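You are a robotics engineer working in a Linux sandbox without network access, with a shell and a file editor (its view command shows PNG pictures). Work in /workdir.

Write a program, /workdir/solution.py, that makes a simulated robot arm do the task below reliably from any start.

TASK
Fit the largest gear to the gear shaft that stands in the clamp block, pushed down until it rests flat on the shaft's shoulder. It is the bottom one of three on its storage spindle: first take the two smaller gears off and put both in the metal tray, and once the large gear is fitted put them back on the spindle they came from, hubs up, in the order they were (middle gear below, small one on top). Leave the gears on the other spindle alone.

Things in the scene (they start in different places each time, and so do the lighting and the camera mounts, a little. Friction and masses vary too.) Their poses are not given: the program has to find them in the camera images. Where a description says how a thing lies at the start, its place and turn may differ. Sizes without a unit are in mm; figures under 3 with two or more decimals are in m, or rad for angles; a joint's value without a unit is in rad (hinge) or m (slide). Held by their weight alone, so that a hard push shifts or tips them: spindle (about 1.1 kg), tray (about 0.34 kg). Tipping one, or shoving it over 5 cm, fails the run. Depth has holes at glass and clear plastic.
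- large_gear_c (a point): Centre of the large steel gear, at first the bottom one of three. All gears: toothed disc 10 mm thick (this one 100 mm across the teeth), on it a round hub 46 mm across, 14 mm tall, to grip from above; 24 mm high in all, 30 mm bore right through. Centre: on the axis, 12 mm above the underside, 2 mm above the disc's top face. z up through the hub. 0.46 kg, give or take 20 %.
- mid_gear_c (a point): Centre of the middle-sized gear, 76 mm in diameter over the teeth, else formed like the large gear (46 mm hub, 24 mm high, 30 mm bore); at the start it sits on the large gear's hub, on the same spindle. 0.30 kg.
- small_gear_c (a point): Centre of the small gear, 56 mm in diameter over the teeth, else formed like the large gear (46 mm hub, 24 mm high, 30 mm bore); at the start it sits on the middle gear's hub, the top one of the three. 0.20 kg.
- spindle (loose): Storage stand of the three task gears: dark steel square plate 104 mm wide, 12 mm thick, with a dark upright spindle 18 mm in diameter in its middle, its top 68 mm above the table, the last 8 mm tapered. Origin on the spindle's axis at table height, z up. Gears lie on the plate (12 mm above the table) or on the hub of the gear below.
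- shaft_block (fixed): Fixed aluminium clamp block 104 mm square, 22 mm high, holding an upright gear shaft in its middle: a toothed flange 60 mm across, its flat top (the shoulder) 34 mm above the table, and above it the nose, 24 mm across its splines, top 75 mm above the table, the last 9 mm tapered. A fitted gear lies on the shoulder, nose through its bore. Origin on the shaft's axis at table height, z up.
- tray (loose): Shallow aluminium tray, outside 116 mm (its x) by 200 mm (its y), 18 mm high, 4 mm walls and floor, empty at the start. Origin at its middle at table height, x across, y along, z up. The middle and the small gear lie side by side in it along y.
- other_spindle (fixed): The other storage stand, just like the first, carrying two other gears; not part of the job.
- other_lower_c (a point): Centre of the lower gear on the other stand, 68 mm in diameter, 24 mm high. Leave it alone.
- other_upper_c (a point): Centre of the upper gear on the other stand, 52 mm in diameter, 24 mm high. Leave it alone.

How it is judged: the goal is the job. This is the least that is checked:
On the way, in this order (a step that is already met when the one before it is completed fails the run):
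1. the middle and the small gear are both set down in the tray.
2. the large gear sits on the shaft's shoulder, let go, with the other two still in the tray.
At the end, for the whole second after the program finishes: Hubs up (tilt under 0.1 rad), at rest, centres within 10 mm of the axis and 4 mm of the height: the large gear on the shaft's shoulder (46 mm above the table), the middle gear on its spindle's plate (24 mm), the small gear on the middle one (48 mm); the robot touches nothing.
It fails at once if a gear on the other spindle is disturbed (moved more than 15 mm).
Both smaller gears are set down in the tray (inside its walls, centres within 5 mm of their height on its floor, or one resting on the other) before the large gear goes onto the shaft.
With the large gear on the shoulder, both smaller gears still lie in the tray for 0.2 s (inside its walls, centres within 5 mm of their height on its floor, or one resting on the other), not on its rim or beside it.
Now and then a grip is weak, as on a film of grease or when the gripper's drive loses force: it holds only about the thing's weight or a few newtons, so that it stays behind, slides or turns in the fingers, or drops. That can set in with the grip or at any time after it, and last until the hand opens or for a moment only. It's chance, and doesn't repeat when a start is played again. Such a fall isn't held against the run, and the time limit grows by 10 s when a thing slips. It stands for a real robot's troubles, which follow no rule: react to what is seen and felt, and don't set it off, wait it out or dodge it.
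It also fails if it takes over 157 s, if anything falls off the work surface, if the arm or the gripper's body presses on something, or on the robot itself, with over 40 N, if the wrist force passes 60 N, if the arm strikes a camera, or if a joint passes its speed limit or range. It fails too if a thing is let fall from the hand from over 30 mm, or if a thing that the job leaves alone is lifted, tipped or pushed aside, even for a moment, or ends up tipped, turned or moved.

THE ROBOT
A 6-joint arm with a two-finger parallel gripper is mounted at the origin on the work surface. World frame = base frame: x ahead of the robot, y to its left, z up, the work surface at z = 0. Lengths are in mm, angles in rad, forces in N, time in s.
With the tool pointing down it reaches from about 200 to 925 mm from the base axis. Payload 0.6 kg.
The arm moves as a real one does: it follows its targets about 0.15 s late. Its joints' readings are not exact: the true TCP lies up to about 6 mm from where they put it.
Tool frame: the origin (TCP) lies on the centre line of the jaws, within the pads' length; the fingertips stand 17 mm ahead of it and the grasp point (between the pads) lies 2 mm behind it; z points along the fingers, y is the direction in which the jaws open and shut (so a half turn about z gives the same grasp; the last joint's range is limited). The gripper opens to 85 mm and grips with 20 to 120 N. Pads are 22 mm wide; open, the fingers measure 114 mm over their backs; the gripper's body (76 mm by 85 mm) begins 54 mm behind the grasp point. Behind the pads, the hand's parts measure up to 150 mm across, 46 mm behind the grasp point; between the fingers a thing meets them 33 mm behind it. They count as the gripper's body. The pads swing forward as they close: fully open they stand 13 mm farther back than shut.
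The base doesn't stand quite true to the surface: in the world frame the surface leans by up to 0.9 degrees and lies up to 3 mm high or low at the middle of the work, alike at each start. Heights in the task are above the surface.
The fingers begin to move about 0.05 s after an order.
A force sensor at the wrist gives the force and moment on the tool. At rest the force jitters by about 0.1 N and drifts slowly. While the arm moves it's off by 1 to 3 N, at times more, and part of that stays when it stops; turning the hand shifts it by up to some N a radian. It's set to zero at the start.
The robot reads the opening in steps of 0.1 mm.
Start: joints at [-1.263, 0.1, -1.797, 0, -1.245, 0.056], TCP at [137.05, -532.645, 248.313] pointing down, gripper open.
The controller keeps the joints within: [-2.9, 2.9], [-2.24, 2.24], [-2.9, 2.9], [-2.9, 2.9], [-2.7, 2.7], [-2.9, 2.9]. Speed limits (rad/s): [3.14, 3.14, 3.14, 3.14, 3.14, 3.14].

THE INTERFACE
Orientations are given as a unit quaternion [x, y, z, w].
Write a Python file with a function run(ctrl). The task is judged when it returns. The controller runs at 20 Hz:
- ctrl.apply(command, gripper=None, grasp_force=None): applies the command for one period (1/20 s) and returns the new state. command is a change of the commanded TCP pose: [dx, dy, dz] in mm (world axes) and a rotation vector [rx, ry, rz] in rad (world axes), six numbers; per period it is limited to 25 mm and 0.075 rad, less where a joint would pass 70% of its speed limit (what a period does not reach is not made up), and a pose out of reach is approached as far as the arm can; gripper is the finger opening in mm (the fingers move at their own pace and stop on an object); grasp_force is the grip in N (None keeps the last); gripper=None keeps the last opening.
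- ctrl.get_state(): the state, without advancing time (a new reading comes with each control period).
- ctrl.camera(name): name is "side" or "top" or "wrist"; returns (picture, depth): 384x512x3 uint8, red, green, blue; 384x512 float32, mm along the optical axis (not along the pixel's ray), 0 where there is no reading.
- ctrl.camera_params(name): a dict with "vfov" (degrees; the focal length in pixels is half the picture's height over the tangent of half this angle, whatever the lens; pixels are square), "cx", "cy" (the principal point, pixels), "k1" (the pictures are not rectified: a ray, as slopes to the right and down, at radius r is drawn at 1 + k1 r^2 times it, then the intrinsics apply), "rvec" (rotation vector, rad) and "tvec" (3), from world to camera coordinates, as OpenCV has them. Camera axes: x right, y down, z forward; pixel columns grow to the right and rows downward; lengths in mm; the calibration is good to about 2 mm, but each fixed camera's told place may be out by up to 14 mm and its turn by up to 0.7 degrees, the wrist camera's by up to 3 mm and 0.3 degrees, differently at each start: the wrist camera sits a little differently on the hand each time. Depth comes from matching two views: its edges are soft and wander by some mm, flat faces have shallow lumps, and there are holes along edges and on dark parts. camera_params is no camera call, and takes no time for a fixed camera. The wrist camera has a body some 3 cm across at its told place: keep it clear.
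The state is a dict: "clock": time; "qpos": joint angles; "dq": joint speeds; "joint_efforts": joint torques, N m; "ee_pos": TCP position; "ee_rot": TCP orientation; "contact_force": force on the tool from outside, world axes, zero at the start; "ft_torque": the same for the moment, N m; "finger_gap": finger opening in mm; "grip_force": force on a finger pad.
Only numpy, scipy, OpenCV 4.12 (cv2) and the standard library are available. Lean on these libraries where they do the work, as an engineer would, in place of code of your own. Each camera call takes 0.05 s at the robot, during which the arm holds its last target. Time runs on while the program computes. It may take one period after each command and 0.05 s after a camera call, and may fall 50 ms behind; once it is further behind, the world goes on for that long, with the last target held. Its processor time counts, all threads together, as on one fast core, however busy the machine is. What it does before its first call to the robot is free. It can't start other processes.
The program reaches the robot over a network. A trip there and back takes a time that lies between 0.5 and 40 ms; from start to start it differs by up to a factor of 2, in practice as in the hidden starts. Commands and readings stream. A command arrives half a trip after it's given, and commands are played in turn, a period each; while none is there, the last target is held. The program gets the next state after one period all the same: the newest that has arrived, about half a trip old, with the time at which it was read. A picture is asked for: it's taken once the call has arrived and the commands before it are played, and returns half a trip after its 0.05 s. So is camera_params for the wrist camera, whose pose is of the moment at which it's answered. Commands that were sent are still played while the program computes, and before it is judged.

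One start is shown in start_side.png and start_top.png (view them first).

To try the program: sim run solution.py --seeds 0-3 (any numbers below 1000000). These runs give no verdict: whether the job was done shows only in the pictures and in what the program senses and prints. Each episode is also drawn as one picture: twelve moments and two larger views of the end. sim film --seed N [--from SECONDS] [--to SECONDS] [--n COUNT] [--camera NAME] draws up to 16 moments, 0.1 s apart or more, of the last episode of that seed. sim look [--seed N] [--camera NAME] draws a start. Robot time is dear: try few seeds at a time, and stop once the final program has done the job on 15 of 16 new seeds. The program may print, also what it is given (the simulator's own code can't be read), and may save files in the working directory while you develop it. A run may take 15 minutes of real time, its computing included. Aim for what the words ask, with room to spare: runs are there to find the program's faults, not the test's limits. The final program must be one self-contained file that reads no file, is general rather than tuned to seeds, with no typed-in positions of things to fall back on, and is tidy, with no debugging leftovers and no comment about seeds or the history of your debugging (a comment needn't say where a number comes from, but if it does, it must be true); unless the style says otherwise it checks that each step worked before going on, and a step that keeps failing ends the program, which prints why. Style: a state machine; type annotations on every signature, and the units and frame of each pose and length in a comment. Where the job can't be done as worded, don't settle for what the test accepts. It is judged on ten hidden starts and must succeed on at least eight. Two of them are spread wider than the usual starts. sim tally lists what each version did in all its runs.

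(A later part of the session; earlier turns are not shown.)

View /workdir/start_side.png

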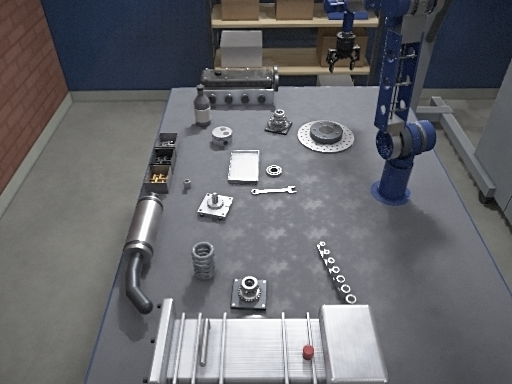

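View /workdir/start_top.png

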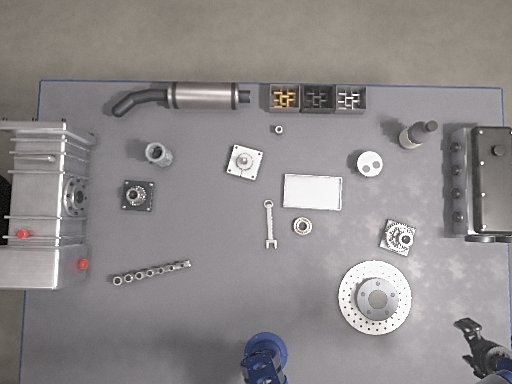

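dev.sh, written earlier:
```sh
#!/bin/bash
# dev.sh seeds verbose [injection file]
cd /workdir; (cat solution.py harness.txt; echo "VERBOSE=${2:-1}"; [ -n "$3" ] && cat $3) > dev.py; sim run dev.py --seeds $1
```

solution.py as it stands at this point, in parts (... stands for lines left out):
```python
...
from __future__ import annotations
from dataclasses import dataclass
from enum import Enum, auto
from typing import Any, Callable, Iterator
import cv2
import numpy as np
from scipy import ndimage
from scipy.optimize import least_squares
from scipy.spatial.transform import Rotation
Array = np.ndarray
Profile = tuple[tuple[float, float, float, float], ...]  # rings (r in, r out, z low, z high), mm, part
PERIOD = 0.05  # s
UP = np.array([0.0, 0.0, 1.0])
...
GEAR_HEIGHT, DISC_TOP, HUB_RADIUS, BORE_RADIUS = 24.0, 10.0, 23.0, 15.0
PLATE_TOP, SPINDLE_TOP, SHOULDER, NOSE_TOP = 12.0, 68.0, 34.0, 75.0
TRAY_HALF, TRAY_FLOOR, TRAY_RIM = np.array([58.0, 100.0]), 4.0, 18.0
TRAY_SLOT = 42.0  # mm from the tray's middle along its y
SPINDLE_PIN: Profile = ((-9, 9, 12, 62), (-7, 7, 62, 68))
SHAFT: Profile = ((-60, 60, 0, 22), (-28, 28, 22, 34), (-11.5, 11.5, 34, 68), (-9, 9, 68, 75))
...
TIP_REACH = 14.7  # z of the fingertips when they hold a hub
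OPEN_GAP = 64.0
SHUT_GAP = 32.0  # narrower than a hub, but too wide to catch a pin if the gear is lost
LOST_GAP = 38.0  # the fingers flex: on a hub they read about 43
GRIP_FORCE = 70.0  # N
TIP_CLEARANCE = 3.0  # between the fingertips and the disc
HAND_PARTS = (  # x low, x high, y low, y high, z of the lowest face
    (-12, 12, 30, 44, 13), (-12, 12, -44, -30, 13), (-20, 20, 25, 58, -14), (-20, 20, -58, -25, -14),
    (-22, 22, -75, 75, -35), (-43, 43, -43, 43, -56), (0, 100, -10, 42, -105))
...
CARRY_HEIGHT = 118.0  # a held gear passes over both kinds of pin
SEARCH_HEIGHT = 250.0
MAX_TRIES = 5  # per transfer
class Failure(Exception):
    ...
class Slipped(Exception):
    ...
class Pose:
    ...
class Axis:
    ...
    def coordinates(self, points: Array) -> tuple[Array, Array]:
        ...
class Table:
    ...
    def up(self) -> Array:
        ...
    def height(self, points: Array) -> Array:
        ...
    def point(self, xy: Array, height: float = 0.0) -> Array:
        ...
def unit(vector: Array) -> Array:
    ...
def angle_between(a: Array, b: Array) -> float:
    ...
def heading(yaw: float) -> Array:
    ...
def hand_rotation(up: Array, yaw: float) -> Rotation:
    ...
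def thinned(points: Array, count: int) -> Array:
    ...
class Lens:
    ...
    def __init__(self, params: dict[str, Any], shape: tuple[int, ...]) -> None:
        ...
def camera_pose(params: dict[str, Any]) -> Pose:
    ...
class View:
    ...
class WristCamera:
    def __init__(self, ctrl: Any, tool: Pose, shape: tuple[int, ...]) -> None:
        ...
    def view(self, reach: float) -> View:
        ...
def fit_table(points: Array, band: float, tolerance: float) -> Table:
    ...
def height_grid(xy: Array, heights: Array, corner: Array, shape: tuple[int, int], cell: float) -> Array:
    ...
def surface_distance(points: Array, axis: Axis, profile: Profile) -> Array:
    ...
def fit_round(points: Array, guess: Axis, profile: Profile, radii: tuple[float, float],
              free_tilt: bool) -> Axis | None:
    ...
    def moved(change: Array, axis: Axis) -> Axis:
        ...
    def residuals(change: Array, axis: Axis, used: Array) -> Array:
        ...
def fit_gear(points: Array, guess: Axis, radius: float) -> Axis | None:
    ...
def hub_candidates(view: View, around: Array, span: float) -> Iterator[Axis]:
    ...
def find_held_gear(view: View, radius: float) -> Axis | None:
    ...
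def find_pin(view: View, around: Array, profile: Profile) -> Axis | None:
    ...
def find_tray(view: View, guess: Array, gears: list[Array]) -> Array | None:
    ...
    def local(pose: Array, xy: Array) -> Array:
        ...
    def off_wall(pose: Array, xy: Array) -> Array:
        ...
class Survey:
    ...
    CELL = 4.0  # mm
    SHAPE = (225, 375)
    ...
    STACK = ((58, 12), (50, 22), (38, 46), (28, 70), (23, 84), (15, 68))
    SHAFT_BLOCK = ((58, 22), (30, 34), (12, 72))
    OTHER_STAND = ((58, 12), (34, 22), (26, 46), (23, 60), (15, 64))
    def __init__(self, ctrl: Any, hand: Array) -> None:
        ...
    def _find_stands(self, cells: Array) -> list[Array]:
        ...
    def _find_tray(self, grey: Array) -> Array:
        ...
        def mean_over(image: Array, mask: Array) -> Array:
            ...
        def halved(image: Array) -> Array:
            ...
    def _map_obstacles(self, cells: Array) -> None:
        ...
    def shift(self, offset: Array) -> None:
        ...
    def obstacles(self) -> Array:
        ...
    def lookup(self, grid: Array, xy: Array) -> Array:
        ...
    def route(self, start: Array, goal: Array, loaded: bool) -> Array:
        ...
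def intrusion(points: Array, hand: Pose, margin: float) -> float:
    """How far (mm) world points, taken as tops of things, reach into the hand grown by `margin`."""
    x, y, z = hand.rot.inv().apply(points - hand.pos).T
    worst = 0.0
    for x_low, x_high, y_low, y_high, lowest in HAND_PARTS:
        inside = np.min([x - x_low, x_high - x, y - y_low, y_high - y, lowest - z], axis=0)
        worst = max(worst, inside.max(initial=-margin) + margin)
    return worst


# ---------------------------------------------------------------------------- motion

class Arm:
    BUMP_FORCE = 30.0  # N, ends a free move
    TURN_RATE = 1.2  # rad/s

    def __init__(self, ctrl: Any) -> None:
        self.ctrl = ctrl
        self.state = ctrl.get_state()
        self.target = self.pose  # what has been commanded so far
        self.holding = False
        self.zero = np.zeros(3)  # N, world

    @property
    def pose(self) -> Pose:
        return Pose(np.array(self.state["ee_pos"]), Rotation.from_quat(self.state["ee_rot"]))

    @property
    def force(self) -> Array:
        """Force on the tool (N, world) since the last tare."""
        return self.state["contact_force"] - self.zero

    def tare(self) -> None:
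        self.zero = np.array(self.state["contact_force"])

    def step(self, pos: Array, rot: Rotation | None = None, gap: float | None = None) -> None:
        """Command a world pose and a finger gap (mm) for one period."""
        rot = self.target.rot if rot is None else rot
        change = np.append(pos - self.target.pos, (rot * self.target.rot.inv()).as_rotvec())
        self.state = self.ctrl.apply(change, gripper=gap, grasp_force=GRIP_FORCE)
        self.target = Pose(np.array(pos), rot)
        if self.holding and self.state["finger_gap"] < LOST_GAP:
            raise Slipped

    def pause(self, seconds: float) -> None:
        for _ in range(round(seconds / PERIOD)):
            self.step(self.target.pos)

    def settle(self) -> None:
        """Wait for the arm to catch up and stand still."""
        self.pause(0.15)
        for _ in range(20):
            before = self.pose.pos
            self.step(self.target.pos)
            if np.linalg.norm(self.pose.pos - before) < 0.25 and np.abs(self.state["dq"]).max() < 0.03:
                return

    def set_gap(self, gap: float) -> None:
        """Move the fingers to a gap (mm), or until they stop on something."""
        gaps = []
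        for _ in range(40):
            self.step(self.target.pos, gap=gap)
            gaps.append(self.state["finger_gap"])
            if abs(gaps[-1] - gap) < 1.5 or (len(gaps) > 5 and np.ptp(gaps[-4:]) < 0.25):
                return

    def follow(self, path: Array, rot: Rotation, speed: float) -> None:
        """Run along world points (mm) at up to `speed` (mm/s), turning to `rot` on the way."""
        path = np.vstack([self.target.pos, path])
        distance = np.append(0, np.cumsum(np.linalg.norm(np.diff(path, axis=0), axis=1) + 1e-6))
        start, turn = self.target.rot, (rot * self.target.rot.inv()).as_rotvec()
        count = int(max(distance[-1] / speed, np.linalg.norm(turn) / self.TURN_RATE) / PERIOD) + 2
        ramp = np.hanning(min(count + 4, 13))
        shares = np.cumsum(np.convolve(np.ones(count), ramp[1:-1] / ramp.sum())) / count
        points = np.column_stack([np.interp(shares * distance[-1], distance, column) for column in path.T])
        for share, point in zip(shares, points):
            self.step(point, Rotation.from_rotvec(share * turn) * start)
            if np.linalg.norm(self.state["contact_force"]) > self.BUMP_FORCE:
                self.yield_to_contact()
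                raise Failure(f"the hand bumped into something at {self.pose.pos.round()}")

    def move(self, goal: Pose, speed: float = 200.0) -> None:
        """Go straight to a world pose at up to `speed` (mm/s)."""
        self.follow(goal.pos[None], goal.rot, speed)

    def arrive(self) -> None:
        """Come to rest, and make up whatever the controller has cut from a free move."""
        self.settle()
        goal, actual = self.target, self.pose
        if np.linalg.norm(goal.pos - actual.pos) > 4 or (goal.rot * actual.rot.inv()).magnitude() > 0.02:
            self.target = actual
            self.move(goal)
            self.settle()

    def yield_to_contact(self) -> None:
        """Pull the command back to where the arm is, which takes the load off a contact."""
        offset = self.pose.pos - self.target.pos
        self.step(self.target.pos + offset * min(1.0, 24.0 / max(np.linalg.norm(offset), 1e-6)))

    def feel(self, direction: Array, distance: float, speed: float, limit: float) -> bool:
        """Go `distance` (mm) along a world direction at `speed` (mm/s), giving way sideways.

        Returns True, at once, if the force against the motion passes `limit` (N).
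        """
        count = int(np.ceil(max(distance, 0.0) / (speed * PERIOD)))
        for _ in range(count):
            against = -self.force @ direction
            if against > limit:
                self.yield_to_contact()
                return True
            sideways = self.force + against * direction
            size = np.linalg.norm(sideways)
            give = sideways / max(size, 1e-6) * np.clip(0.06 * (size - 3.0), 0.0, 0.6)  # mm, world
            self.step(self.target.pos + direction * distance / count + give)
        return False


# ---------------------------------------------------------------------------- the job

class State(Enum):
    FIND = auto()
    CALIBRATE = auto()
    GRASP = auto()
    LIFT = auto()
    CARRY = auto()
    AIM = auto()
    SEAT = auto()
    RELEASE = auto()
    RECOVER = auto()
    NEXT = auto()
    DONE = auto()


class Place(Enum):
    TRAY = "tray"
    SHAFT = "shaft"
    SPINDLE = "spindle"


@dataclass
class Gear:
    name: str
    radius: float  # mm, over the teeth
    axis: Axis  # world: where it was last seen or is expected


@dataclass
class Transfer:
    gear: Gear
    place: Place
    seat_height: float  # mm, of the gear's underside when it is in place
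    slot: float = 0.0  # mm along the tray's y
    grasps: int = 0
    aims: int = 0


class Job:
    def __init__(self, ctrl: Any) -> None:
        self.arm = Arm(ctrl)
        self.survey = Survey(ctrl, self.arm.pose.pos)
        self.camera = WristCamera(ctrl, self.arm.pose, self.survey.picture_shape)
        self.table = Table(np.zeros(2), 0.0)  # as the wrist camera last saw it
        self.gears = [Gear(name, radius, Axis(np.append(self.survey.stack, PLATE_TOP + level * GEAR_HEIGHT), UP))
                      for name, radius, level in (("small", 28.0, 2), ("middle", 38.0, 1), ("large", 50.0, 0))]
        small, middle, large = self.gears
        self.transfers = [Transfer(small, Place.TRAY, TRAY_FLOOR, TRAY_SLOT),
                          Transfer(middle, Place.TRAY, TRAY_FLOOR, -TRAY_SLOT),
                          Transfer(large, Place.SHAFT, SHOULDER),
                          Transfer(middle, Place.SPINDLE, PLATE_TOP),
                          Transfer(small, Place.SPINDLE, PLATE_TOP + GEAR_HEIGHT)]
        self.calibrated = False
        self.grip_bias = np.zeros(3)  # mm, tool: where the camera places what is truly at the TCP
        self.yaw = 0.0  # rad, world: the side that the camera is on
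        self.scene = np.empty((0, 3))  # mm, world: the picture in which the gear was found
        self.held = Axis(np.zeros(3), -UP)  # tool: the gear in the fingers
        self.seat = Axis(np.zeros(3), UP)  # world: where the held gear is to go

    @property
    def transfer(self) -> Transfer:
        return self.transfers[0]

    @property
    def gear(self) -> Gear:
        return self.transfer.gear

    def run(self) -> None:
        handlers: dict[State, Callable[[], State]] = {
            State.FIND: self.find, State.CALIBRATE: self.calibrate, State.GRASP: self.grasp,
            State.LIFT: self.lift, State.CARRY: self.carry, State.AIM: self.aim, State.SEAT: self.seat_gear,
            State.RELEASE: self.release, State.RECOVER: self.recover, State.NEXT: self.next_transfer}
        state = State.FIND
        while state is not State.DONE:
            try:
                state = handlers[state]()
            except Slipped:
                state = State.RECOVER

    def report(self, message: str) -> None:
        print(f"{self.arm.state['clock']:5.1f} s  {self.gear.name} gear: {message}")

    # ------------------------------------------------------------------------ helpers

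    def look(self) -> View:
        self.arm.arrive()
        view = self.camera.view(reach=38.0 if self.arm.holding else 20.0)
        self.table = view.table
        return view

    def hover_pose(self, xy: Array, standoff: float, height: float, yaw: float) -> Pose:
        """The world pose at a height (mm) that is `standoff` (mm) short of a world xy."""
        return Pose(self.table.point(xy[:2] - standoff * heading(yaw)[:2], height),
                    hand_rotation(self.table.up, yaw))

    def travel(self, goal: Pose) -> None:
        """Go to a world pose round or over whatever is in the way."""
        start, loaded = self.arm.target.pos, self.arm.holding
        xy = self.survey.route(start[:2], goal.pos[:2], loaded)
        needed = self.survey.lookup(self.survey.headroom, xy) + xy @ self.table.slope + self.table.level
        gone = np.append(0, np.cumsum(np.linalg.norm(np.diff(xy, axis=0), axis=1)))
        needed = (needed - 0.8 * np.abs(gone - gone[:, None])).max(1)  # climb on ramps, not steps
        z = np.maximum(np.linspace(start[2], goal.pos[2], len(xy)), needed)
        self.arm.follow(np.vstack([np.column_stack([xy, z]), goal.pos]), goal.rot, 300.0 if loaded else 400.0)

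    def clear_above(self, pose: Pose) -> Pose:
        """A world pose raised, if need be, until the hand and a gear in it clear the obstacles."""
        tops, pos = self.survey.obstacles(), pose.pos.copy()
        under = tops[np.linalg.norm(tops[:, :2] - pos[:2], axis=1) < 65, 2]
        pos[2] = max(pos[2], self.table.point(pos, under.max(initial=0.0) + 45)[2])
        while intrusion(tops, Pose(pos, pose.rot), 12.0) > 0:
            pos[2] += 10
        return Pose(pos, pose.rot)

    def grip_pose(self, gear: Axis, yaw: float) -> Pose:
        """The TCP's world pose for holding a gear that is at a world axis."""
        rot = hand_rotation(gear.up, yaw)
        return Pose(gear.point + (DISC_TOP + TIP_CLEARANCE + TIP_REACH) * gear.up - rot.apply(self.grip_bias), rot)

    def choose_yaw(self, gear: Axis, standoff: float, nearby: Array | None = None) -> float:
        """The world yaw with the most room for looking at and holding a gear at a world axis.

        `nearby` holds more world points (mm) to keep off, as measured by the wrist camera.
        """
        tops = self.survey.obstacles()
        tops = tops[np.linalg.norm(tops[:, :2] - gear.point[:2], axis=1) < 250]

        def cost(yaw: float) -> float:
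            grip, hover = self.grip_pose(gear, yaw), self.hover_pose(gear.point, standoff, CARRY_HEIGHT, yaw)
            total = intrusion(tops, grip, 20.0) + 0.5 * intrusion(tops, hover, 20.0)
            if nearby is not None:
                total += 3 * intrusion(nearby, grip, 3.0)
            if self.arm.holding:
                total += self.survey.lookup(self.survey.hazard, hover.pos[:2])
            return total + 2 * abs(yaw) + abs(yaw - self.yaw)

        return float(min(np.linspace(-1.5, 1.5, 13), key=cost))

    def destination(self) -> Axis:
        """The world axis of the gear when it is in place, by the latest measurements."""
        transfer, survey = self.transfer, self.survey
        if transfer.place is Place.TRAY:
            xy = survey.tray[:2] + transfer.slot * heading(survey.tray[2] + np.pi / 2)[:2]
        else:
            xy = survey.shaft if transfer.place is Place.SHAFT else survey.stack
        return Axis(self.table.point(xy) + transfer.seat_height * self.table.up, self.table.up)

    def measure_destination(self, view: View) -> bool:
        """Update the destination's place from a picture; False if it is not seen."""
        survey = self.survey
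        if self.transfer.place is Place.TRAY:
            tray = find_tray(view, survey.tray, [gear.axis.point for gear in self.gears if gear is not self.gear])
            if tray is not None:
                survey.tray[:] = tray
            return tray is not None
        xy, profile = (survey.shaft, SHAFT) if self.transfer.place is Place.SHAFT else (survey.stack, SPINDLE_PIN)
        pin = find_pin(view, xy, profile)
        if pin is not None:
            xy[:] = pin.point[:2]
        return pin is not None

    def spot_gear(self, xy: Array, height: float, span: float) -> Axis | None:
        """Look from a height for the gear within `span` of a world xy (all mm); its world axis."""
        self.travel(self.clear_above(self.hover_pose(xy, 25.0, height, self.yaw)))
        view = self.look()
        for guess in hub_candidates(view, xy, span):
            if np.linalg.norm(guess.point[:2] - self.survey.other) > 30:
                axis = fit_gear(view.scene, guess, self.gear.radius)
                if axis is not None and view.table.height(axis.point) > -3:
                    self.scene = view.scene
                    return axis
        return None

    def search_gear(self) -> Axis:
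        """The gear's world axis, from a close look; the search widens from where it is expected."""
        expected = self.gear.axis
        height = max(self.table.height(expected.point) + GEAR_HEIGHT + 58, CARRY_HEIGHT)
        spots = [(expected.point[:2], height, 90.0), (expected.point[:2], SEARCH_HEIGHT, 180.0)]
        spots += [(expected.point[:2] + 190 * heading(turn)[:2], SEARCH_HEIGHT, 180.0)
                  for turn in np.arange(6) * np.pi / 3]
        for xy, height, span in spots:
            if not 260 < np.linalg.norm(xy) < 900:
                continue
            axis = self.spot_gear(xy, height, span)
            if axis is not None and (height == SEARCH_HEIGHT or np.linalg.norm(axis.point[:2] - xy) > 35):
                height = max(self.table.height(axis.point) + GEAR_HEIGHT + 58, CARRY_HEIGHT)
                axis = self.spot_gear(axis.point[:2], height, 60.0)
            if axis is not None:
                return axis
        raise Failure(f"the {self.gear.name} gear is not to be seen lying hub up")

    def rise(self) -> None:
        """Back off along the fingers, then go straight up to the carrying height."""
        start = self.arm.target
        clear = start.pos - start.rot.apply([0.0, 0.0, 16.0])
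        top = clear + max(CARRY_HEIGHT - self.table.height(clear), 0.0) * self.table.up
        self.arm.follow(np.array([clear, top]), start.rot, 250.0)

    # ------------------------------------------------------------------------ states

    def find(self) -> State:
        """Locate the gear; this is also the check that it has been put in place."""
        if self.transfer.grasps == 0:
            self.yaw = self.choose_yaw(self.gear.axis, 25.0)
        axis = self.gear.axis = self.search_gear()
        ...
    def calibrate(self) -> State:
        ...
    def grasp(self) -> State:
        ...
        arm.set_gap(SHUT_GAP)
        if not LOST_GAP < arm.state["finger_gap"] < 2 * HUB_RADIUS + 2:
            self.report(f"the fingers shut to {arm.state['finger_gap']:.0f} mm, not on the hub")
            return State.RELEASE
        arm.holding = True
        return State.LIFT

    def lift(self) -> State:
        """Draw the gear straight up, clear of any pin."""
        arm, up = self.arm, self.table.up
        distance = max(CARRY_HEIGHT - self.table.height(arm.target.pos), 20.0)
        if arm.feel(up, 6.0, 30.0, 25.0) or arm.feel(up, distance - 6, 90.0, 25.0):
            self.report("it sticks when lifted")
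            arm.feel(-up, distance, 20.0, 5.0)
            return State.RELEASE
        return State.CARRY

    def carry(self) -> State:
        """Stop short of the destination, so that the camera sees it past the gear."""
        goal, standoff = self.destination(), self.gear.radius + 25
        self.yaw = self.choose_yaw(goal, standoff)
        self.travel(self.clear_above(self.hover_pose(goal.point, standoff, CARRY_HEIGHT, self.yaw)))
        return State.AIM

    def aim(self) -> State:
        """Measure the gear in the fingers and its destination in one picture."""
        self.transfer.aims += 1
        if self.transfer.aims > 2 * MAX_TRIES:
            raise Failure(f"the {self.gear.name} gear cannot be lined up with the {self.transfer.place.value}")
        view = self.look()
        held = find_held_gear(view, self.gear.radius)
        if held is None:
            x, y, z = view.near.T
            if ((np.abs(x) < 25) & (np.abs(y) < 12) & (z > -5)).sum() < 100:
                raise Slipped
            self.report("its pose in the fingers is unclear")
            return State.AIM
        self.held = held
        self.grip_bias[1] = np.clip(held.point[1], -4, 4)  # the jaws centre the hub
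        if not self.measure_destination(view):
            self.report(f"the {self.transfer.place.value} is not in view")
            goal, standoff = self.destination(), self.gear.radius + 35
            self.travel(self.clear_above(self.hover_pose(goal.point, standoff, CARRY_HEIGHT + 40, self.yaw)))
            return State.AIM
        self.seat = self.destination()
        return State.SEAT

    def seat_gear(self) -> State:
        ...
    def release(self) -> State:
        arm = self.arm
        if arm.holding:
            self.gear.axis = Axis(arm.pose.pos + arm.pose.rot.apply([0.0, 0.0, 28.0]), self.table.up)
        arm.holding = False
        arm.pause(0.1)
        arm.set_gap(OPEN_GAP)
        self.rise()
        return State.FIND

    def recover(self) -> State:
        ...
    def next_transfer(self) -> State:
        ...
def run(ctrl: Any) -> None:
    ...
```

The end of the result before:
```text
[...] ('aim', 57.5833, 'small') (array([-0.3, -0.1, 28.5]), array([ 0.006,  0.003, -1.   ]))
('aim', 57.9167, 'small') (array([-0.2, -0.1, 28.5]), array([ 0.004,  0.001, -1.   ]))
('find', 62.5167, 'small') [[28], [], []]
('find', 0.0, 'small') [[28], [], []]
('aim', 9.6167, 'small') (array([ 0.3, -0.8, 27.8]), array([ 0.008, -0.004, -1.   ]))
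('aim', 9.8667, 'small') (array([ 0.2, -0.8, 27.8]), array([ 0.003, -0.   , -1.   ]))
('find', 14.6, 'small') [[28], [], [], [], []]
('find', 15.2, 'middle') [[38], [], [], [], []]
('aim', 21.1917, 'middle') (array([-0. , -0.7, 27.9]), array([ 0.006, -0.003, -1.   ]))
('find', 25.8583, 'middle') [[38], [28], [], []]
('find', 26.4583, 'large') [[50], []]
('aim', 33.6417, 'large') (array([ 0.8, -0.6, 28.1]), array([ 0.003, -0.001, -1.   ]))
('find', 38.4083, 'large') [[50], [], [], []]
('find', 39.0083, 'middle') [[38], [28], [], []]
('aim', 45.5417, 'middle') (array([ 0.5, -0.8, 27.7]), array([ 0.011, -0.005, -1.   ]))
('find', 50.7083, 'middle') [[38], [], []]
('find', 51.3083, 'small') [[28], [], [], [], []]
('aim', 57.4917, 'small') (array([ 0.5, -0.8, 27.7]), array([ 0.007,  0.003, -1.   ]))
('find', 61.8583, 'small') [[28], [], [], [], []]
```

```bash
cd /workdir; time ./dev.sh 20-25 0
```

```text
seed 20: ran (67.47 s, 0.83 s of it while the program computed)
  peaks (forces smoothed over 0.04 s; joint_speed as a share of its limit): {'wrist_N': 13.36, 'joint_speed': 0.28}
  printed:
     14.5 s  small gear: in place (tray): 0.3 mm off centre, -0.5 mm in height, tilt 0.006 rad
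     26.0 s  middle gear: in place (tray): 0.3 mm off centre, -0.3 mm in height, tilt 0.010 rad
     40.0 s  large gear: in place (shaft): 0.5 mm off centre, -0.2 mm in height, tilt 0.001 rad
     53.8 s  middle gear: in place (spindle): 0.6 mm off centre, -0.3 mm in height, tilt 0.004 rad
     66.0 s  small gear: in place (spindle): 0.3 mm off centre, -0.6 mm in height, tilt 0.008 rad
    Done: the large gear is on the shaft and the other two are back on their spindle.
    /workdir/d/r_257471_76.pkl
seed 21: ran (69.88 s, 0.93 s of it while the program computed)
  peaks (forces smoothed over 0.04 s; joint_speed as a share of its limit): {'wrist_N': 12.5, 'joint_speed': 0.36}
  printed:
     16.2 s  small gear: in place (tray): 0.4 mm off centre, -0.5 mm in height, tilt 0.005 rad
     29.0 s  middle gear: in place (tray): 0.5 mm off centre, -0.1 mm in height, tilt 0.007 rad
     41.5 s  large gear: in place (shaft): 1.0 mm off centre, +0.1 mm in height, tilt 0.004 rad
     55.4 s  middle gear: in place (spindle): 0.3 mm off centre, -0.0 mm in height, tilt 0.005 rad
     68.5 s  small gear: in place (spindle): 0.2 mm off centre, -0.3 mm in height, tilt 0.001 rad
    Done: the large gear is on the shaft and the other two are back on their spindle.
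    /workdir/d/r_257524_77.pkl
seed 22: ran (74.05 s, 0.87 s of it while the program computed)
  peaks (forces smoothed over 0.04 s; joint_speed as a share of its limit): {'wrist_N': 12.56, 'joint_speed': 0.3}
  printed:
     15.7 s  small gear: in place (tray): 0.6 mm off centre, -0.6 mm in height, tilt 0.004 rad
     28.6 s  middle gear: in place (tray): 0.8 mm off centre, -0.1 mm in height, tilt 0.003 rad
     41.0 s  large gear: in place (shaft): 0.9 mm off centre, -0.1 mm in height, tilt 0.002 rad
     46.4 s  middle gear: slipped out of the fingers
     47.9 s  middle gear: not in place: 481 mm off, tilt 0.01 rad
     60.2 s  middle gear: in place (spindle): 0.7 mm off centre, -0.1 mm in height, tilt 0.007 rad
     72.6 s  small gear: in place (spindle): 0.5 mm off centre, -0.5 mm in height, tilt 0.004 rad
    Done: the large gear is on the shaft and the other two are back on their spindle.
    /workdir/d/r_258232_81.pkl
seed 23: ran (73.72 s, 1.12 s of it while the program computed)
  peaks (forces smoothed over 0.04 s; joint_speed as a share of its limit): {'wrist_N': 11.34, 'joint_speed': 0.34}
  printed:
      9.4 s  small gear: slipped out of the fingers
     10.6 s  small gear: not in place: 155 mm off, tilt 0.00 rad
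     19.7 s  small gear: in place (tray): 0.6 mm off centre, -0.4 mm in height, tilt 0.005 rad
     30.9 s  middle gear: in place (tray): 0.6 mm off centre, -0.3 mm in height, tilt 0.004 rad
     43.8 s  large gear: in place (shaft): 1.1 mm off centre, -0.0 mm in height, tilt 0.002 rad
     56.6 s  middle gear: in place (spindle): 0.5 mm off centre, -0.3 mm in height, tilt 0.005 rad
     60.7 s  small gear: slipped out of the fingers
     62.3 s  small gear: not in place: 150 mm off, tilt 0.00 rad
     72.4 s  small gear: in place (spindle): 0.6 mm off centre, -0.6 mm in height, tilt 0.004 rad
    Done: the large gear is on the shaft and the other two are back on their spindle.
    /workdir/d/r_258443_82.pkl
seed 24: ran (79.41 s, 1.02 s of it while the program computed)
  peaks (forces smoothed over 0.04 s; joint_speed as a share of its limit): {'wrist_N': 11.61, 'joint_speed': 0.29}
  printed:
      7.5 s  small gear: slipped out of the fingers
      8.8 s  small gear: not in place: 728 mm off, tilt 0.01 rad
     19.9 s  small gear: in place (tray): 0.3 mm off centre, -0.5 mm in height, tilt 0.003 rad
     34.0 s  middle gear: in place (tray): 0.4 mm off centre, -0.2 mm in height, tilt 0.005 rad
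     49.2 s  large gear: in place (shaft): 3.4 mm off centre, -0.1 mm in height, tilt 0.002 rad
     63.3 s  middle gear: in place (spindle): 0.3 mm off centre, -0.1 mm in height, tilt 0.002 rad
     78.0 s  small gear: in place (spindle): 0.6 mm off centre, -0.4 mm in height, tilt 0.007 rad
    Done: the large gear is on the shaft and the other two are back on their spindle.
    /workdir/d/r_260753_49.pkl
seed 25: ran (66.21 s, 0.94 s of it while the program computed)
  peaks (forces smoothed over 0.04 s; joint_speed as a share of its limit): {'wrist_N': 13.79, 'joint_speed': 0.32}
  printed:
     15.1 s  small gear: in place (tray): 1.0 mm off centre, -0.5 mm in height, tilt 0.005 rad
     26.7 s  middle gear: in place (tray): 1.1 mm off centre, -0.2 mm in height, tilt 0.004 rad
     39.2 s  large gear: in place (shaft): 1.2 mm off centre, -0.1 mm in height, tilt 0.005 rad
     52.9 s  middle gear: in place (spindle): 0.8 mm off centre, -0.2 mm in height, tilt 0.001 rad
     64.8 s  small gear: in place (spindle): 0.5 mm off centre, -0.6 mm in height, tilt 0.007 rad
    Done: the large gear is on the shaft and the other two are back on their spindle.
    /workdir/d/r_259916_34.pkl
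seed 20 drawn, picture: /workdir/pics/film_21_20.png
seed 21 drawn, picture: /workdir/pics/film_21_21.png
seed 22 drawn, picture: /workdir/pics/film_21_22.png
seed 23 drawn, picture: /workdir/pics/film_21_23.png
seed 24 drawn, picture: /workdir/pics/film_21_24.png
seed 25 drawn, picture: /workdir/pics/film_21_25.png
6 run

real	9m45.249s
user	0m0.053s
sys	0m0.023s
```

```bash
cd /workdir; cat > tx.py <<'E'
import pickle,sys
o=pickle.load(open(sys.argv[1],'rb')); a,b=map(float,sys.argv[2:4])
for t in o['txt']:
    if a<=float(t[15:21])<=b: print(t)
if len(sys.argv)>4:
  a,b=map(float,sys.argv[4:6])
  for c,g,s in o['log']:
    if a<s['clock']<b: print(round(s['clock'],2),g,s['ee_pos'].round(1),s['contact_force'].round(1),round(s['finger_gap'],1),round(s['grip_force']))
E
python3 tx.py d/r_258232_81.pkl 44 52 45.5 46.6; python3 tx.py d/r_258443_82.pkl 6 14 8.7 9.6;python3 tx.py d/r_258443_82.pkl 58 66 ; python3 tx.py d/r_260753_49.pkl 0 50 47.3 48.2; for f in d/r_257471* d/r_257524* d/r_259916*; do python3 tx.py $f 0 200 | grep -E "calib|aim|seat_"; done
```

```text
   grasp     ->  45.9 F[-3  2 16] gap42.8 F65 yaw0.00
   lift      ->  46.4 F[2 1 0] 
   recover   ->  47.3 F[2 0 1] 
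   find      ->  47.9 F[ 2 -1  0] [ 511.3 -330.7    3.6] h3.8 [-0.017 -0.01   1.   ] yaw0.00
   grasp     ->  50.3 F[0 0 5] gap42.6 F71 yaw0.00
   lift      ->  51.4 F[0 0 5] 
45.52 None [ 511.  -333.5   34.1] [ 1.2 -0.6 -0.3] 63.9 0
45.58 32.0 [ 511.  -333.4   33.3] [ 1.2 -0.6  0.1] 63.9 0
45.62 32.0 [ 511.  -333.4   32.9] [ 1.1 -0.7 -0.2] 59.3 0
45.67 32.0 [ 511.  -333.5   32.8] [ 1.3 -0.7  0.2] 52.1 0
45.73 32.0 [ 511.2 -333.6   33. ] [-3.5  1.7 16.1] 44.8 29
45.77 32.0 [ 511.6 -333.8   33.6] [-0.7  0.3  4.7] 42.8 70
45.83 32.0 [ 511.7 -333.8   33.6] [0.1 0.2 5.2] 42.8 70
45.88 32.0 [ 511.7 -333.8   33.6] [0.1 0.1 5.2] 42.8 70
45.92 32.0 [ 511.7 -333.9   33.5] [ 1.  -0.5  3.4] 42.8 65
45.98 None [ 511.6 -333.7   33.2] [ 1.2 -0.2  0.7] 44.1 21
46.02 None [ 511.5 -333.7   33.1] [ 1.6 -0.8  0.5] 44.4 12
46.08 None [ 511.3 -333.6   33.1] [ 1.6 -0.8 -1. ] 44.4 11
46.12 None [ 510.8 -333.3   33.6] [ 1.7 -0.4 -0.8] 44.4 11
46.17 None [ 510.4 -333.    34.6] [ 1.3 -0.8 -0.8] 44.4 10
46.23 None [ 510.1 -332.8   36.3] [ 2.1 -0.5 -0.7] 44.4 9
46.27 None [ 509.9 -332.6   39.1] [ 1.6 -0.6 -1.6] 44.4 7
46.33 None [ 509.9 -332.7   43. ] [ 1.  -0.3 -1.2] 44.1 4
46.38 None [ 510.4 -332.9   47.5] [2.2 0.6 0.1] 36.5 0
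46.42 64.0 [ 510.8 -333.    52.2] [ 1.4 -0.6  0.8] 32.1 0
46.48 64.0 [ 511.2 -333.3   56.3] [ 0.4 -0.2  0.9] 36.8 0
46.52 64.0 [ 511.6 -333.5   59. ] [ 1.5 -0.8  1.1] 44.1 0
46.58 64.0 [ 511.6 -333.6   60.3] [ 1.3 -0.2  0.6] 51.5 0
   calibrate ->   7.0 F[-4  2  5] [ 0.   0.  -2.3] tray[528.43 191.2    0.  ] shaft[ 684. -129.]
   grasp     ->   8.9 F[-7  1 12] gap44.7 F5 yaw0.00
   lift      ->   9.4 F[-4  4 -1] 
   recover   ->  10.0 F[-5  4  0] 
   find      ->  10.6 F[-5  3 -1] [588.5 375.   70.2] h59.6 [ 0.002 -0.013  1.   ] yaw0.00
   grasp     ->  12.6 F[-8  1 15] gap42.6 F73 yaw0.00
   lift      ->  13.1 F[-5  4 -3] 
8.72 32.0 [589.  374.8  96.5] [-2.9  3.6 -0.8] 43.1 60
8.78 32.0 [588.7 374.7  96. ] [-3.7  3.4  0.8] 44.5 8
8.82 32.0 [588.5 374.7  95.7] [-4.   3.9  0. ] 44.7 5
8.88 32.0 [588.3 374.6  95.5] [-3.8  3.7  0.3] 44.7 5
8.93 32.0 [588.3 374.6  95.4] [-3.7  3.3  0.4] 44.7 5
8.97 None [588.3 374.7  95.4] [-3.6  3.3  0.3] 44.7 5
9.03 None [588.2 374.7  95.4] [-3.4  3.7  0. ] 44.7 5
9.07 None [587.9 374.4  95.4] [-3.4  3.7 -0.8] 44.7 5
9.12 None [587.5 374.1  96. ] [-3.8  3.6 -0.6] 44.7 5
9.18 None [587.3 374.   97.2] [-4.3  3.8 -0.8] 44.7 4
9.22 None [587.3 374.   99.2] [-3.6  3.2 -0.7] 44.7 4
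9.28 None [587.3 374.  102.2] [-3.7  3.3 -0.5] 44.7 3
9.32 None [587.5 374.2 106. ] [-4.2  2.  -0.3] 44.5 3
9.38 None [587.8 374.5 110.2] [-3.5  3.   0.6] 38.0 0
9.43 64.0 [588.1 374.7 114.4] [-3.6  2.3 -0. ] 32.4 0
9.47 64.0 [588.4 374.9 117.9] [-3.8  2.9  0.3] 38.3 0
9.53 64.0 [588.6 375.  120.1] [-4.5  3.1  0.7] 45.6 0
9.57 64.0 [588.6 375.  121. ] [-4.   3.5  0.3] 53.0 0
   grasp     ->  60.3 F[-9  1 19] gap42.6 F72 yaw0.00
   lift      ->  60.7 F[-5  4  0] 
   recover   ->  61.7 F[-5  2  0] 
   find      ->  62.3 F[-5  3 -1] [531.4 237.1  11.7] h3.5 [-0.005 -0.011  1.   ] yaw0.00
   grasp     ->  64.7 F[-9  2 18] gap42.6 F71 yaw0.00
   lift      ->  65.8 F[-5  3  5] 
   find      ->   2.8 F[-3 -1 -2] [ 566.4 -419.5   59.5] h59.5 [-0.009 -0.013  1.   ] yaw0.00
   calibrate ->   5.3 F[-1 -1  5] [0. 0. 1.] tray[494.38 268.47   0.  ] shaft[694. 164.]
   grasp     ->   7.0 F[ 0 -2  3] gap42.6 F72 yaw0.00
   lift      ->   7.5 F[ 1 -2  3] 
   recover   ->   8.2 F[ 0 -2  1] 
   find      ->   8.8 F[ 1 -2  0] [ 566.6 -415.1   59.7] h59.5 [-0.01  -0.009  1.   ] yaw0.00
   grasp     ->  10.8 F[ 0 -4  3] gap42.6 F71 yaw0.00
   lift      ->  11.2 F[ 2 -3 -2] 
   carry     ->  14.6 F[ 2 -3 -5] 
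   aim       ->  14.8 F[ 1 -1 -3] held[-0.1 -3.2 29.7][ 0.001  0.006 -1.   ] seat[497.5 307.    9.2] moved[ 3.2 -3.4 -4.5] yaw0.00
   seat_gear ->  18.1 F[-1 -3  9] left[ 0.4  0.2 -0.3]
   release   ->  19.3 F[ 0 -2  6] 
   find      ->  19.9 F[ 2 -1 -1] [497.6 307.2   8.8] h3.5 [-0.009 -0.015  1.   ] yaw0.00
   find      ->  22.6 F[ 1 -4 -1] [ 568.6 -420.7   35.9] h35.8 [-0.013 -0.013  1.   ] yaw0.00
   grasp     ->  24.8 F[-2  0 13] gap42.8 F71 yaw0.00
   lift      ->  25.6 F[ 0 -1  5] 
   carry     ->  28.7 F[-1 -3 -4] 
   aim       ->  29.0 F[ 1 -2 -3] held[-0.2 -3.1 29.8][ 0.001  0.002 -1.   ] seat[500.6 221.8   8.2] moved[-0.2 -1.3 -4.5] yaw0.00
   seat_gear ->  32.2 F[-2 -2  8] left[ 0.1  0.1 -0.1]
   release   ->  33.4 F[-1 -2  6] 
   find      ->  34.0 F[ 2 -1  0] [500.4 222.1   8.2] h3.8 [-0.011 -0.013  1.   ] yaw0.00
   find      ->  36.7 F[ 3 -1 -1] [ 567.4 -418.1   12. ] h11.9 [-0.013 -0.015  1.   ] yaw0.00
   grasp     ->  39.0 F[2 0 7] gap42.5 F72 yaw0.00
   lift      ->  40.0 F[ 2 -1 -5] 
   carry     ->  43.2 F[-2 -2 -5] 
   aim       ->  43.5 F[ 1 -1 -5] held[-0.4 -3.3 29.8][ 0.002  0.001 -1.   ] seat[701.3 157.6  39.8] moved[ 7.3 -6.4 -3.7] yaw0.00
   seat_gear ->  47.5 F[ 0 -4 11] left[ 2.9  0.5 -2. ]
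   release   ->  48.6 F[ 0 -4 11] 
   find      ->  49.2 F[ 1 -2 -1] [701.3 154.2  39.8] h33.9 [-0.009 -0.017  1.   ] yaw0.00
47.35 None [703.  154.2  69.3] [ 0.  -2.6  9.1] 42.5 74
47.4 None [703.4 154.2  68.9] [-0.9 -3.1  9.8] 42.5 74
47.45 None [703.6 154.2  68.5] [-0.5 -2.9 10.2] 42.5 75
47.5 None [703.9 154.2  68. ] [ 0.3 -3.2 10.5] 42.5 76
47.55 None [704.1 154.3  67.5] [ 0.1 -3.6 10.8] 42.5 77
47.6 None [704.3 154.2  67. ] [ 0.3 -3.4 11.1] 42.5 79
47.65 None [704.5 154.3  66.6] [ 0.4 -3.9 11. ] 42.5 80
47.7 64.0 [704.6 154.3  66.3] [ 0.  -3.6 11. ] 42.5 81
47.75 64.0 [704.3 154.4  65.1] [ 1.  -1.3 -0.1] 47.3 0
47.8 64.0 [703.5 154.7  63.7] [ 1.2 -0.8  1.4] 54.5 1
47.85 64.0 [702.6 154.5  62.4] [ 1.2 -1.9 -0.1] 61.8 0
47.9 64.0 [702.  154.4  61.4] [ 0.8 -1.4  3.9] 63.9 3
47.95 None [702.  154.5  61.4] [ 1.1 -0.7  4. ] 63.9 2
48.0 None [702.  154.5  61.4] [ 1.5 -0.6  4. ] 63.9 2
48.05 None [702.  154.5  61.4] [ 2.  -0.7  3.6] 63.9 2
48.1 None [701.7 154.4  61.4] [ 1.9 -1.   1.2] 63.9 1
48.15 None [700.8 154.1  61.8] [ 0.8 -1.  -1.3] 63.9 0
   calibrate ->   5.5 F[-4 -3  7] [ 0.   0.  -1.8] tray[ 673.02 -184.44    0.  ] shaft[445. 320.]
   aim       ->   9.5 F[-3 -4 -1] held[ 0.2 -0.8 27.1][ 0.006  0.002 -1.   ] seat[ 663.1 -144.6    9.4] moved[-9.9 -2.1 -1.4] yaw0.00
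   seat_gear ->  12.7 F[-5 -4  9] left[ 0.8 -0.2 -0.4]
   aim       ->  20.9 F[-2 -3 -4] held[ 0.  -0.8 27.1][ 0.006 -0.003 -1.   ] seat[ 673.  -229.8    8.7] moved[-0.4 -1.8 -0.6] yaw-0.25
   seat_gear ->  24.2 F[-5 -2  8] left[ 0.9 -0.3 -0.1]
   aim       ->  34.5 F[-3 -4 -5] held[ 0.6 -0.9 27.2][ 0.002  0.001 -1.   ] seat[447.8 318.1  41.2] moved[ 2.9 -1.  -4.2] yaw0.00
   seat_gear ->  38.3 F[-5 -6 14] left[1.4 1.1 0. ]
   aim       ->  48.1 F[-3 -4 -3] held[ 0.5 -0.8 27.1][ 0.004 -0.    -1.   ] seat[ 465.2 -411.5   13.5] moved[0.3 1.1 0.5] yaw0.00
   seat_gear ->  52.0 F[-4 -3  7] left[ 0.4 -0.4 -0.2]
   aim       ->  61.1 F[-3 -4 -2] held[ 0.6 -0.7 27. ][ 0.01  -0.003 -1.   ] seat[ 465.  -411.9   37.7] moved[-0.1  0.   1.1] yaw0.00
   seat_gear ->  64.4 F[-4 -3  9] left[ 0.6 -0.5 -0.6]
   calibrate ->   6.6 F[-3  0  8] [ 0.   0.  -0.2] tray[ 686.72 -111.44    0.  ] shaft[639. 189.]
   aim       ->  11.2 F[-2  0 -2] held[ 0.1 -0.9 28.5][ 0.01   0.013 -1.   ] seat[685.6 -66.3   8.3] moved[-1.1  3.2  2.1] yaw0.00
   seat_gear ->  14.4 F[-3  1  8] left[ 0.7 -0.1  0.2]
   aim       ->  23.9 F[-1  0 -4] held[ 0.1 -0.8 28.5][-0.001 -0.004 -1.   ] seat[ 692.  -151.     7.7] moved[-0.3 -0.9  2.5] yaw0.00
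   seat_gear ->  27.2 F[-3  1  7] left[ 0.7 -0.2  0.3]
   aim       ->  36.4 F[-1  0 -5] held[ 0.7 -0.5 28.6][ 0.002 -0.005 -1.   ] seat[634.6 188.3  40.1] moved[-4.   0.1  1.2] yaw0.00
   seat_gear ->  39.9 F[-4 -1 13] left[2.3 0.4 0.4]
   aim       ->  49.8 F[-1  0 -3] held[ 0.1 -0.8 28.4][ 0.007  0.005 -1.   ] seat[401.9 328.8  17.1] moved[-0.7  0.3 -1.6] yaw0.00
   seat_gear ->  53.6 F[-3 -1  9] left[0.6 0.4 0.5]
   aim       ->  63.8 F[-1  1 -2] held[ 0.1 -0.9 28.3][ 0.003  0.002 -1.   ] seat[401.7 328.4  41.1] moved[ 0.  -0.1 -1.3] yaw0.00
   seat_gear ->  66.9 F[-3 -1 11] left[0.8 0.7 0.2]
   calibrate ->   6.2 F[-1 -1  7] [ 0.   0.  -0.8] tray[ 690.18 -171.82    0.  ] shaft[550. 384.]
   aim       ->  10.0 F[ 0  0 -2] held[-0.4 -2.4 28. ][ 0.006 -0.006 -1.   ] seat[ 691.  -123.1    9.2] moved[0.9 6.8 2.5] yaw0.00
   seat_gear ->  13.3 F[-1  0  9] left[ 1.2 -0.2 -0.6]
   aim       ->  21.5 F[ 0  0 -4] held[ 0.6 -2.5 27.9][ 0.001 -0.001 -1.   ] seat[ 692.  -208.     8.5] moved[-0.7 -0.9  3.3] yaw0.00
   seat_gear ->  24.9 F[-2  0  9] left[ 1.2 -0.4 -0.3]
   aim       ->  33.8 F[ 1  0 -4] held[ 0.9 -2.6 28.3][-0.     0.001 -1.   ] seat[553.4 385.7  42.6] moved[ 3.5  2.1 -1.7] yaw0.00
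   seat_gear ->  37.6 F[-2 -1 14] left[ 1.9  1.2 -0.1]
   aim       ->  47.3 F[ 0  0 -3] held[-0.3 -2.5 27.9][ 0.002  0.001 -1.   ] seat[502.7  66.2  16.3] moved[ 0.7  2.3 -2.8] yaw0.00
   seat_gear ->  51.1 F[-1 -1 10] left[ 0.8  0.1 -0.1]
   aim       ->  60.0 F[ 0  0 -2] held[-0.2 -2.7 28.2][ 0.008  0.003 -1.   ] seat[501.8  65.9  40.2] moved[-0.7  0.  -2.4] yaw0.00
   seat_gear ->  63.2 F[-1  0 10] left[ 0.6  0.1 -0.4]
```

```bash
cd /workdir; python3 - <<'E'
s=open('solution.py').read()
a=s.index("    def lift(self)"); b=s.index("    def carry(self)")
s=s[:a]+'''    def lift(self) -> State:
        """Draw the gear straight up, clear of any pin; put it back if the grip feels weak."""
        arm, up = self.arm, self.table.up
        distance = max(CARRY_HEIGHT - self.table.height(arm.target.pos), 20.0)
        lifted = 0.0  # mm
        while lifted < distance:
            stride, speed = (1.5, 30.0) if lifted < 6 else (4.5, 90.0)
            weak = arm.state["grip_force"] < GRIP_FORCE / 3
            if weak or arm.feel(up, stride, speed, 25.0):
                self.report("the grip is weak" if weak else "it sticks when lifted")
                self.set_down(lifted - 10)
                return State.RELEASE
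            lifted += stride
        return State.CARRY

'''+s[b:]
s=s.replace('''    # ------------------------------------------------------------------------ states
''','''    def set_down(self, free: float) -> None:
        """Lower the gear onto whatever is below; the first `free` mm are known to be clear."""
        arm, down = self.arm, -self.table.up
        arm.pause(0.2)
        arm.tare()
        if not arm.feel(down, free, 50.0, 8.0):
            arm.feel(down, self.table.height(arm.target.pos) - 22, 18.0, 6.0)

    # ------------------------------------------------------------------------ states
''')
s=s.replace('''            self.report("its pose in the fingers is unclear")
            return State.AIM
''','''            self.report("its pose in the fingers is unclear")
            if self.transfer.aims % 3:
                return State.AIM
            self.set_down(0.0)
            return State.RELEASE
''')
s=s.replace('''        if arm.holding:
            self.gear.axis''','''        if arm.holding:
            arm.yield_to_contact()
            self.gear.axis''')
s=s.replace("count = int(np.ceil(max(distance, 0.0) / (speed * PERIOD)))","count = int(np.ceil(max(distance, 0.0) / (speed * PERIOD) - 1e-6))")
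open('solution.py','w').write(s)
E
cat > inj.txt <<'E'
import random
_I={'done':set(),'at':None,'key':None}
def INJECT(s,g):
    j=s.job
    if j is None or not s.log: return g
    t=s.log[-1][2]['clock']; key=len(j.transfers)
    if not hasattr(s,'inj'): s.inj={}; s.rng=random.Random(int(time.time()*1e6))
    if s.ev[-1][0]=='carry' and key not in s.inj: s.inj[key]=t+s.rng.uniform(0,3.2)
    if s.inj.get(key) and t>s.inj[key] and j.arm.holding and t<125:
        s.inj[key]=0; s.force_open=8; print('   INJECT',s.ev[-1][0],round(t,1),s.log[-1][2]['ee_pos'].round())
    if s.force_open:
        s.force_open-=1
        if g is not None: s.force_open=0; return g
        return 46.6 if s.force_open else SHUT_GAP
    return g
E
time ./dev.sh 30-33 0 inj.txt
```

```text
seed 30: ran (109.54 s, 0.9 s of it while the program computed)
  peaks (forces smoothed over 0.04 s; joint_speed as a share of its limit): {'wrist_N': 16.91, 'joint_speed': 0.29}
  printed:
       INJECT carry 10.0 [470. 220. 128.]
     10.5 s  small gear: slipped out of the fingers
     12.7 s  small gear: not in place: 122 mm off, tilt 0.34 rad
     23.1 s  small gear: in place (tray): 0.4 mm off centre, -0.5 mm in height, tilt 0.005 rad
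       INJECT carry 29.5 [ 453. -358.  124.]
     30.0 s  middle gear: slipped out of the fingers
     32.4 s  middle gear: not in place: 628 mm off, tilt 0.01 rad
     44.2 s  middle gear: in place (tray): 0.5 mm off centre, -0.1 mm in height, tilt 0.007 rad
       INJECT carry 51.5 [ 371. -207.  121.]
     52.0 s  large gear: slipped out of the fingers
     54.4 s  large gear: not in place: 348 mm off, tilt 0.00 rad
     65.2 s  large gear: in place (shaft): 1.5 mm off centre, +0.0 mm in height, tilt 0.002 rad
       INJECT carry 72.3 [ 356. -181.  115.]
     72.8 s  middle gear: slipped out of the fingers
     75.3 s  middle gear: not in place: 207 mm off, tilt 0.01 rad
     86.2 s  middle gear: in place (spindle): 0.7 mm off centre, -0.1 mm in height, tilt 0.005 rad
       INJECT carry 95.5 [ 380. -288.  113.]
     96.0 s  small gear: slipped out of the fingers
     98.4 s  small gear: not in place: 109 mm off, tilt 0.01 rad
    108.1 s  small gear: in place (spindle): 0.6 mm off centre, -0.3 mm in height, tilt 0.008 rad
    Done: the large gear is on the shaft and the other two are back on their spindle.
    /workdir/d/r_264672_3.pkl
seed 31: ran (118.58 s, 1.38 s of it while the program computed)
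  peaks (forces smoothed over 0.04 s; joint_speed as a share of its limit): {'wrist_N': 14.75, 'joint_speed': 0.38}
  printed:
       INJECT carry 9.8 [494. 393. 132.]
     10.3 s  small gear: slipped out of the fingers
     12.6 s  small gear: not in place: 727 mm off, tilt 0.01 rad
     24.8 s  small gear: in place (tray): 0.5 mm off centre, -0.6 mm in height, tilt 0.001 rad
       INJECT carry 31.2 [529. 432. 132.]
     31.7 s  middle gear: slipped out of the fingers
     33.8 s  middle gear: not in place: 829 mm off, tilt 0.00 rad
     46.4 s  middle gear: in place (tray): 0.4 mm off centre, -0.2 mm in height, tilt 0.003 rad
       INJECT carry 55.5 [494. -69. 124.]
     56.0 s  large gear: slipped out of the fingers
     58.1 s  large gear: not in place: 124 mm off, tilt 0.23 rad
     68.3 s  large gear: in place (shaft): 1.6 mm off centre, -0.3 mm in height, tilt 0.004 rad
       INJECT carry 75.7 [320.  26. 125.]
     76.2 s  middle gear: slipped out of the fingers
     78.5 s  middle gear: not in place: 411 mm off, tilt 0.01 rad
     90.1 s  middle gear: in place (spindle): 0.6 mm off centre, -0.2 mm in height, tilt 0.003 rad
       INJECT carry 97.2 [ 513. -363.  123.]
     97.7 s  small gear: slipped out of the fingers
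     99.1 s  small gear: not in place: 763 mm off, tilt 0.01 rad
    101.5 s  small gear: the fingers shut to 53 mm, not on the hub
    103.3 s  small gear: not in place: 763 mm off, tilt 0.00 rad
    106.3 s  small gear: the fingers shut to 52 mm, not on the hub
    108.1 s  small gear: not in place: 764 mm off, tilt 0.01 rad
    110.5 s  small gear: the fingers shut to 52 mm, not on the hub
    112.3 s  small gear: not in place: 764 mm off, tilt 0.01 rad
    115.3 s  small gear: the fingers shut to 53 mm, not on the hub
    117.1 s  small gear: not in place: 764 mm off, tilt 0.01 rad
    Stopped: 5 grasps did not get the small gear to the spindle.
    /workdir/d/r_264918_4.pkl
seed 32: ran (44.1 s, 1.33 s of it while the program computed)
  peaks (forces smoothed over 0.04 s; joint_speed as a share of its limit): {'wrist_N': 12.41, 'joint_speed': 0.35}
  printed:
       INJECT seat_gear 11.7 [471. -16. 103.]
     12.2 s  small gear: slipped out of the fingers
     13.8 s  small gear: not in place: 13 mm off, tilt 0.01 rad
     23.3 s  small gear: in place (tray): 0.3 mm off centre, -0.3 mm in height, tilt 0.008 rad
       INJECT seat_gear 30.4 [408. -97. 117.]
     30.9 s  middle gear: slipped out of the fingers
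    Stopped: the middle gear is not to be seen lying hub up.
    /workdir/d/r_263145_6.pkl
seed 33: ran (84.02 s, 1.17 s of it while the program computed)
  peaks (forces smoothed over 0.04 s; joint_speed as a share of its limit): {'wrist_N': 13.34, 'joint_speed': 0.35}
  printed:
       INJECT carry 9.3 [488. 333. 130.]
     17.3 s  small gear: in place (tray): 0.6 mm off centre, -0.5 mm in height, tilt 0.002 rad
       INJECT carry 25.6 [ 351. -231.  116.]
     32.0 s  middle gear: in place (tray): 1.0 mm off centre, -0.2 mm in height, tilt 0.003 rad
       INJECT carry 39.7 [407. 154. 123.]
     40.2 s  large gear: slipped out of the fingers
     42.5 s  large gear: not in place: 391 mm off, tilt 0.09 rad
     53.2 s  large gear: in place (shaft): 2.1 mm off centre, -0.1 mm in height, tilt 0.003 rad
       INJECT carry 58.9 [ 472. -477.  118.]
     67.9 s  middle gear: in place (spindle): 0.4 mm off centre, -0.0 mm in height, tilt 0.003 rad
       INJECT carry 74.8 [ 442. -345.  119.]
     82.6 s  small gear: in place (spindle): 0.5 mm off centre, -0.4 mm in height, tilt 0.004 rad
    Done: the large gear is on the shaft and the other two are back on their spindle.
    /workdir/d/r_264145_7.pkl
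seed 30 drawn, picture: /workdir/pics/film_25_30.png
seed 31 drawn, picture: /workdir/pics/film_25_31.png
seed 32 drawn, picture: /workdir/pics/film_25_32.png
seed 33 drawn, picture: /workdir/pics/film_25_33.png
4 run

real	5m14.780s
user	0m0.070s
sys	0m0.008s
```

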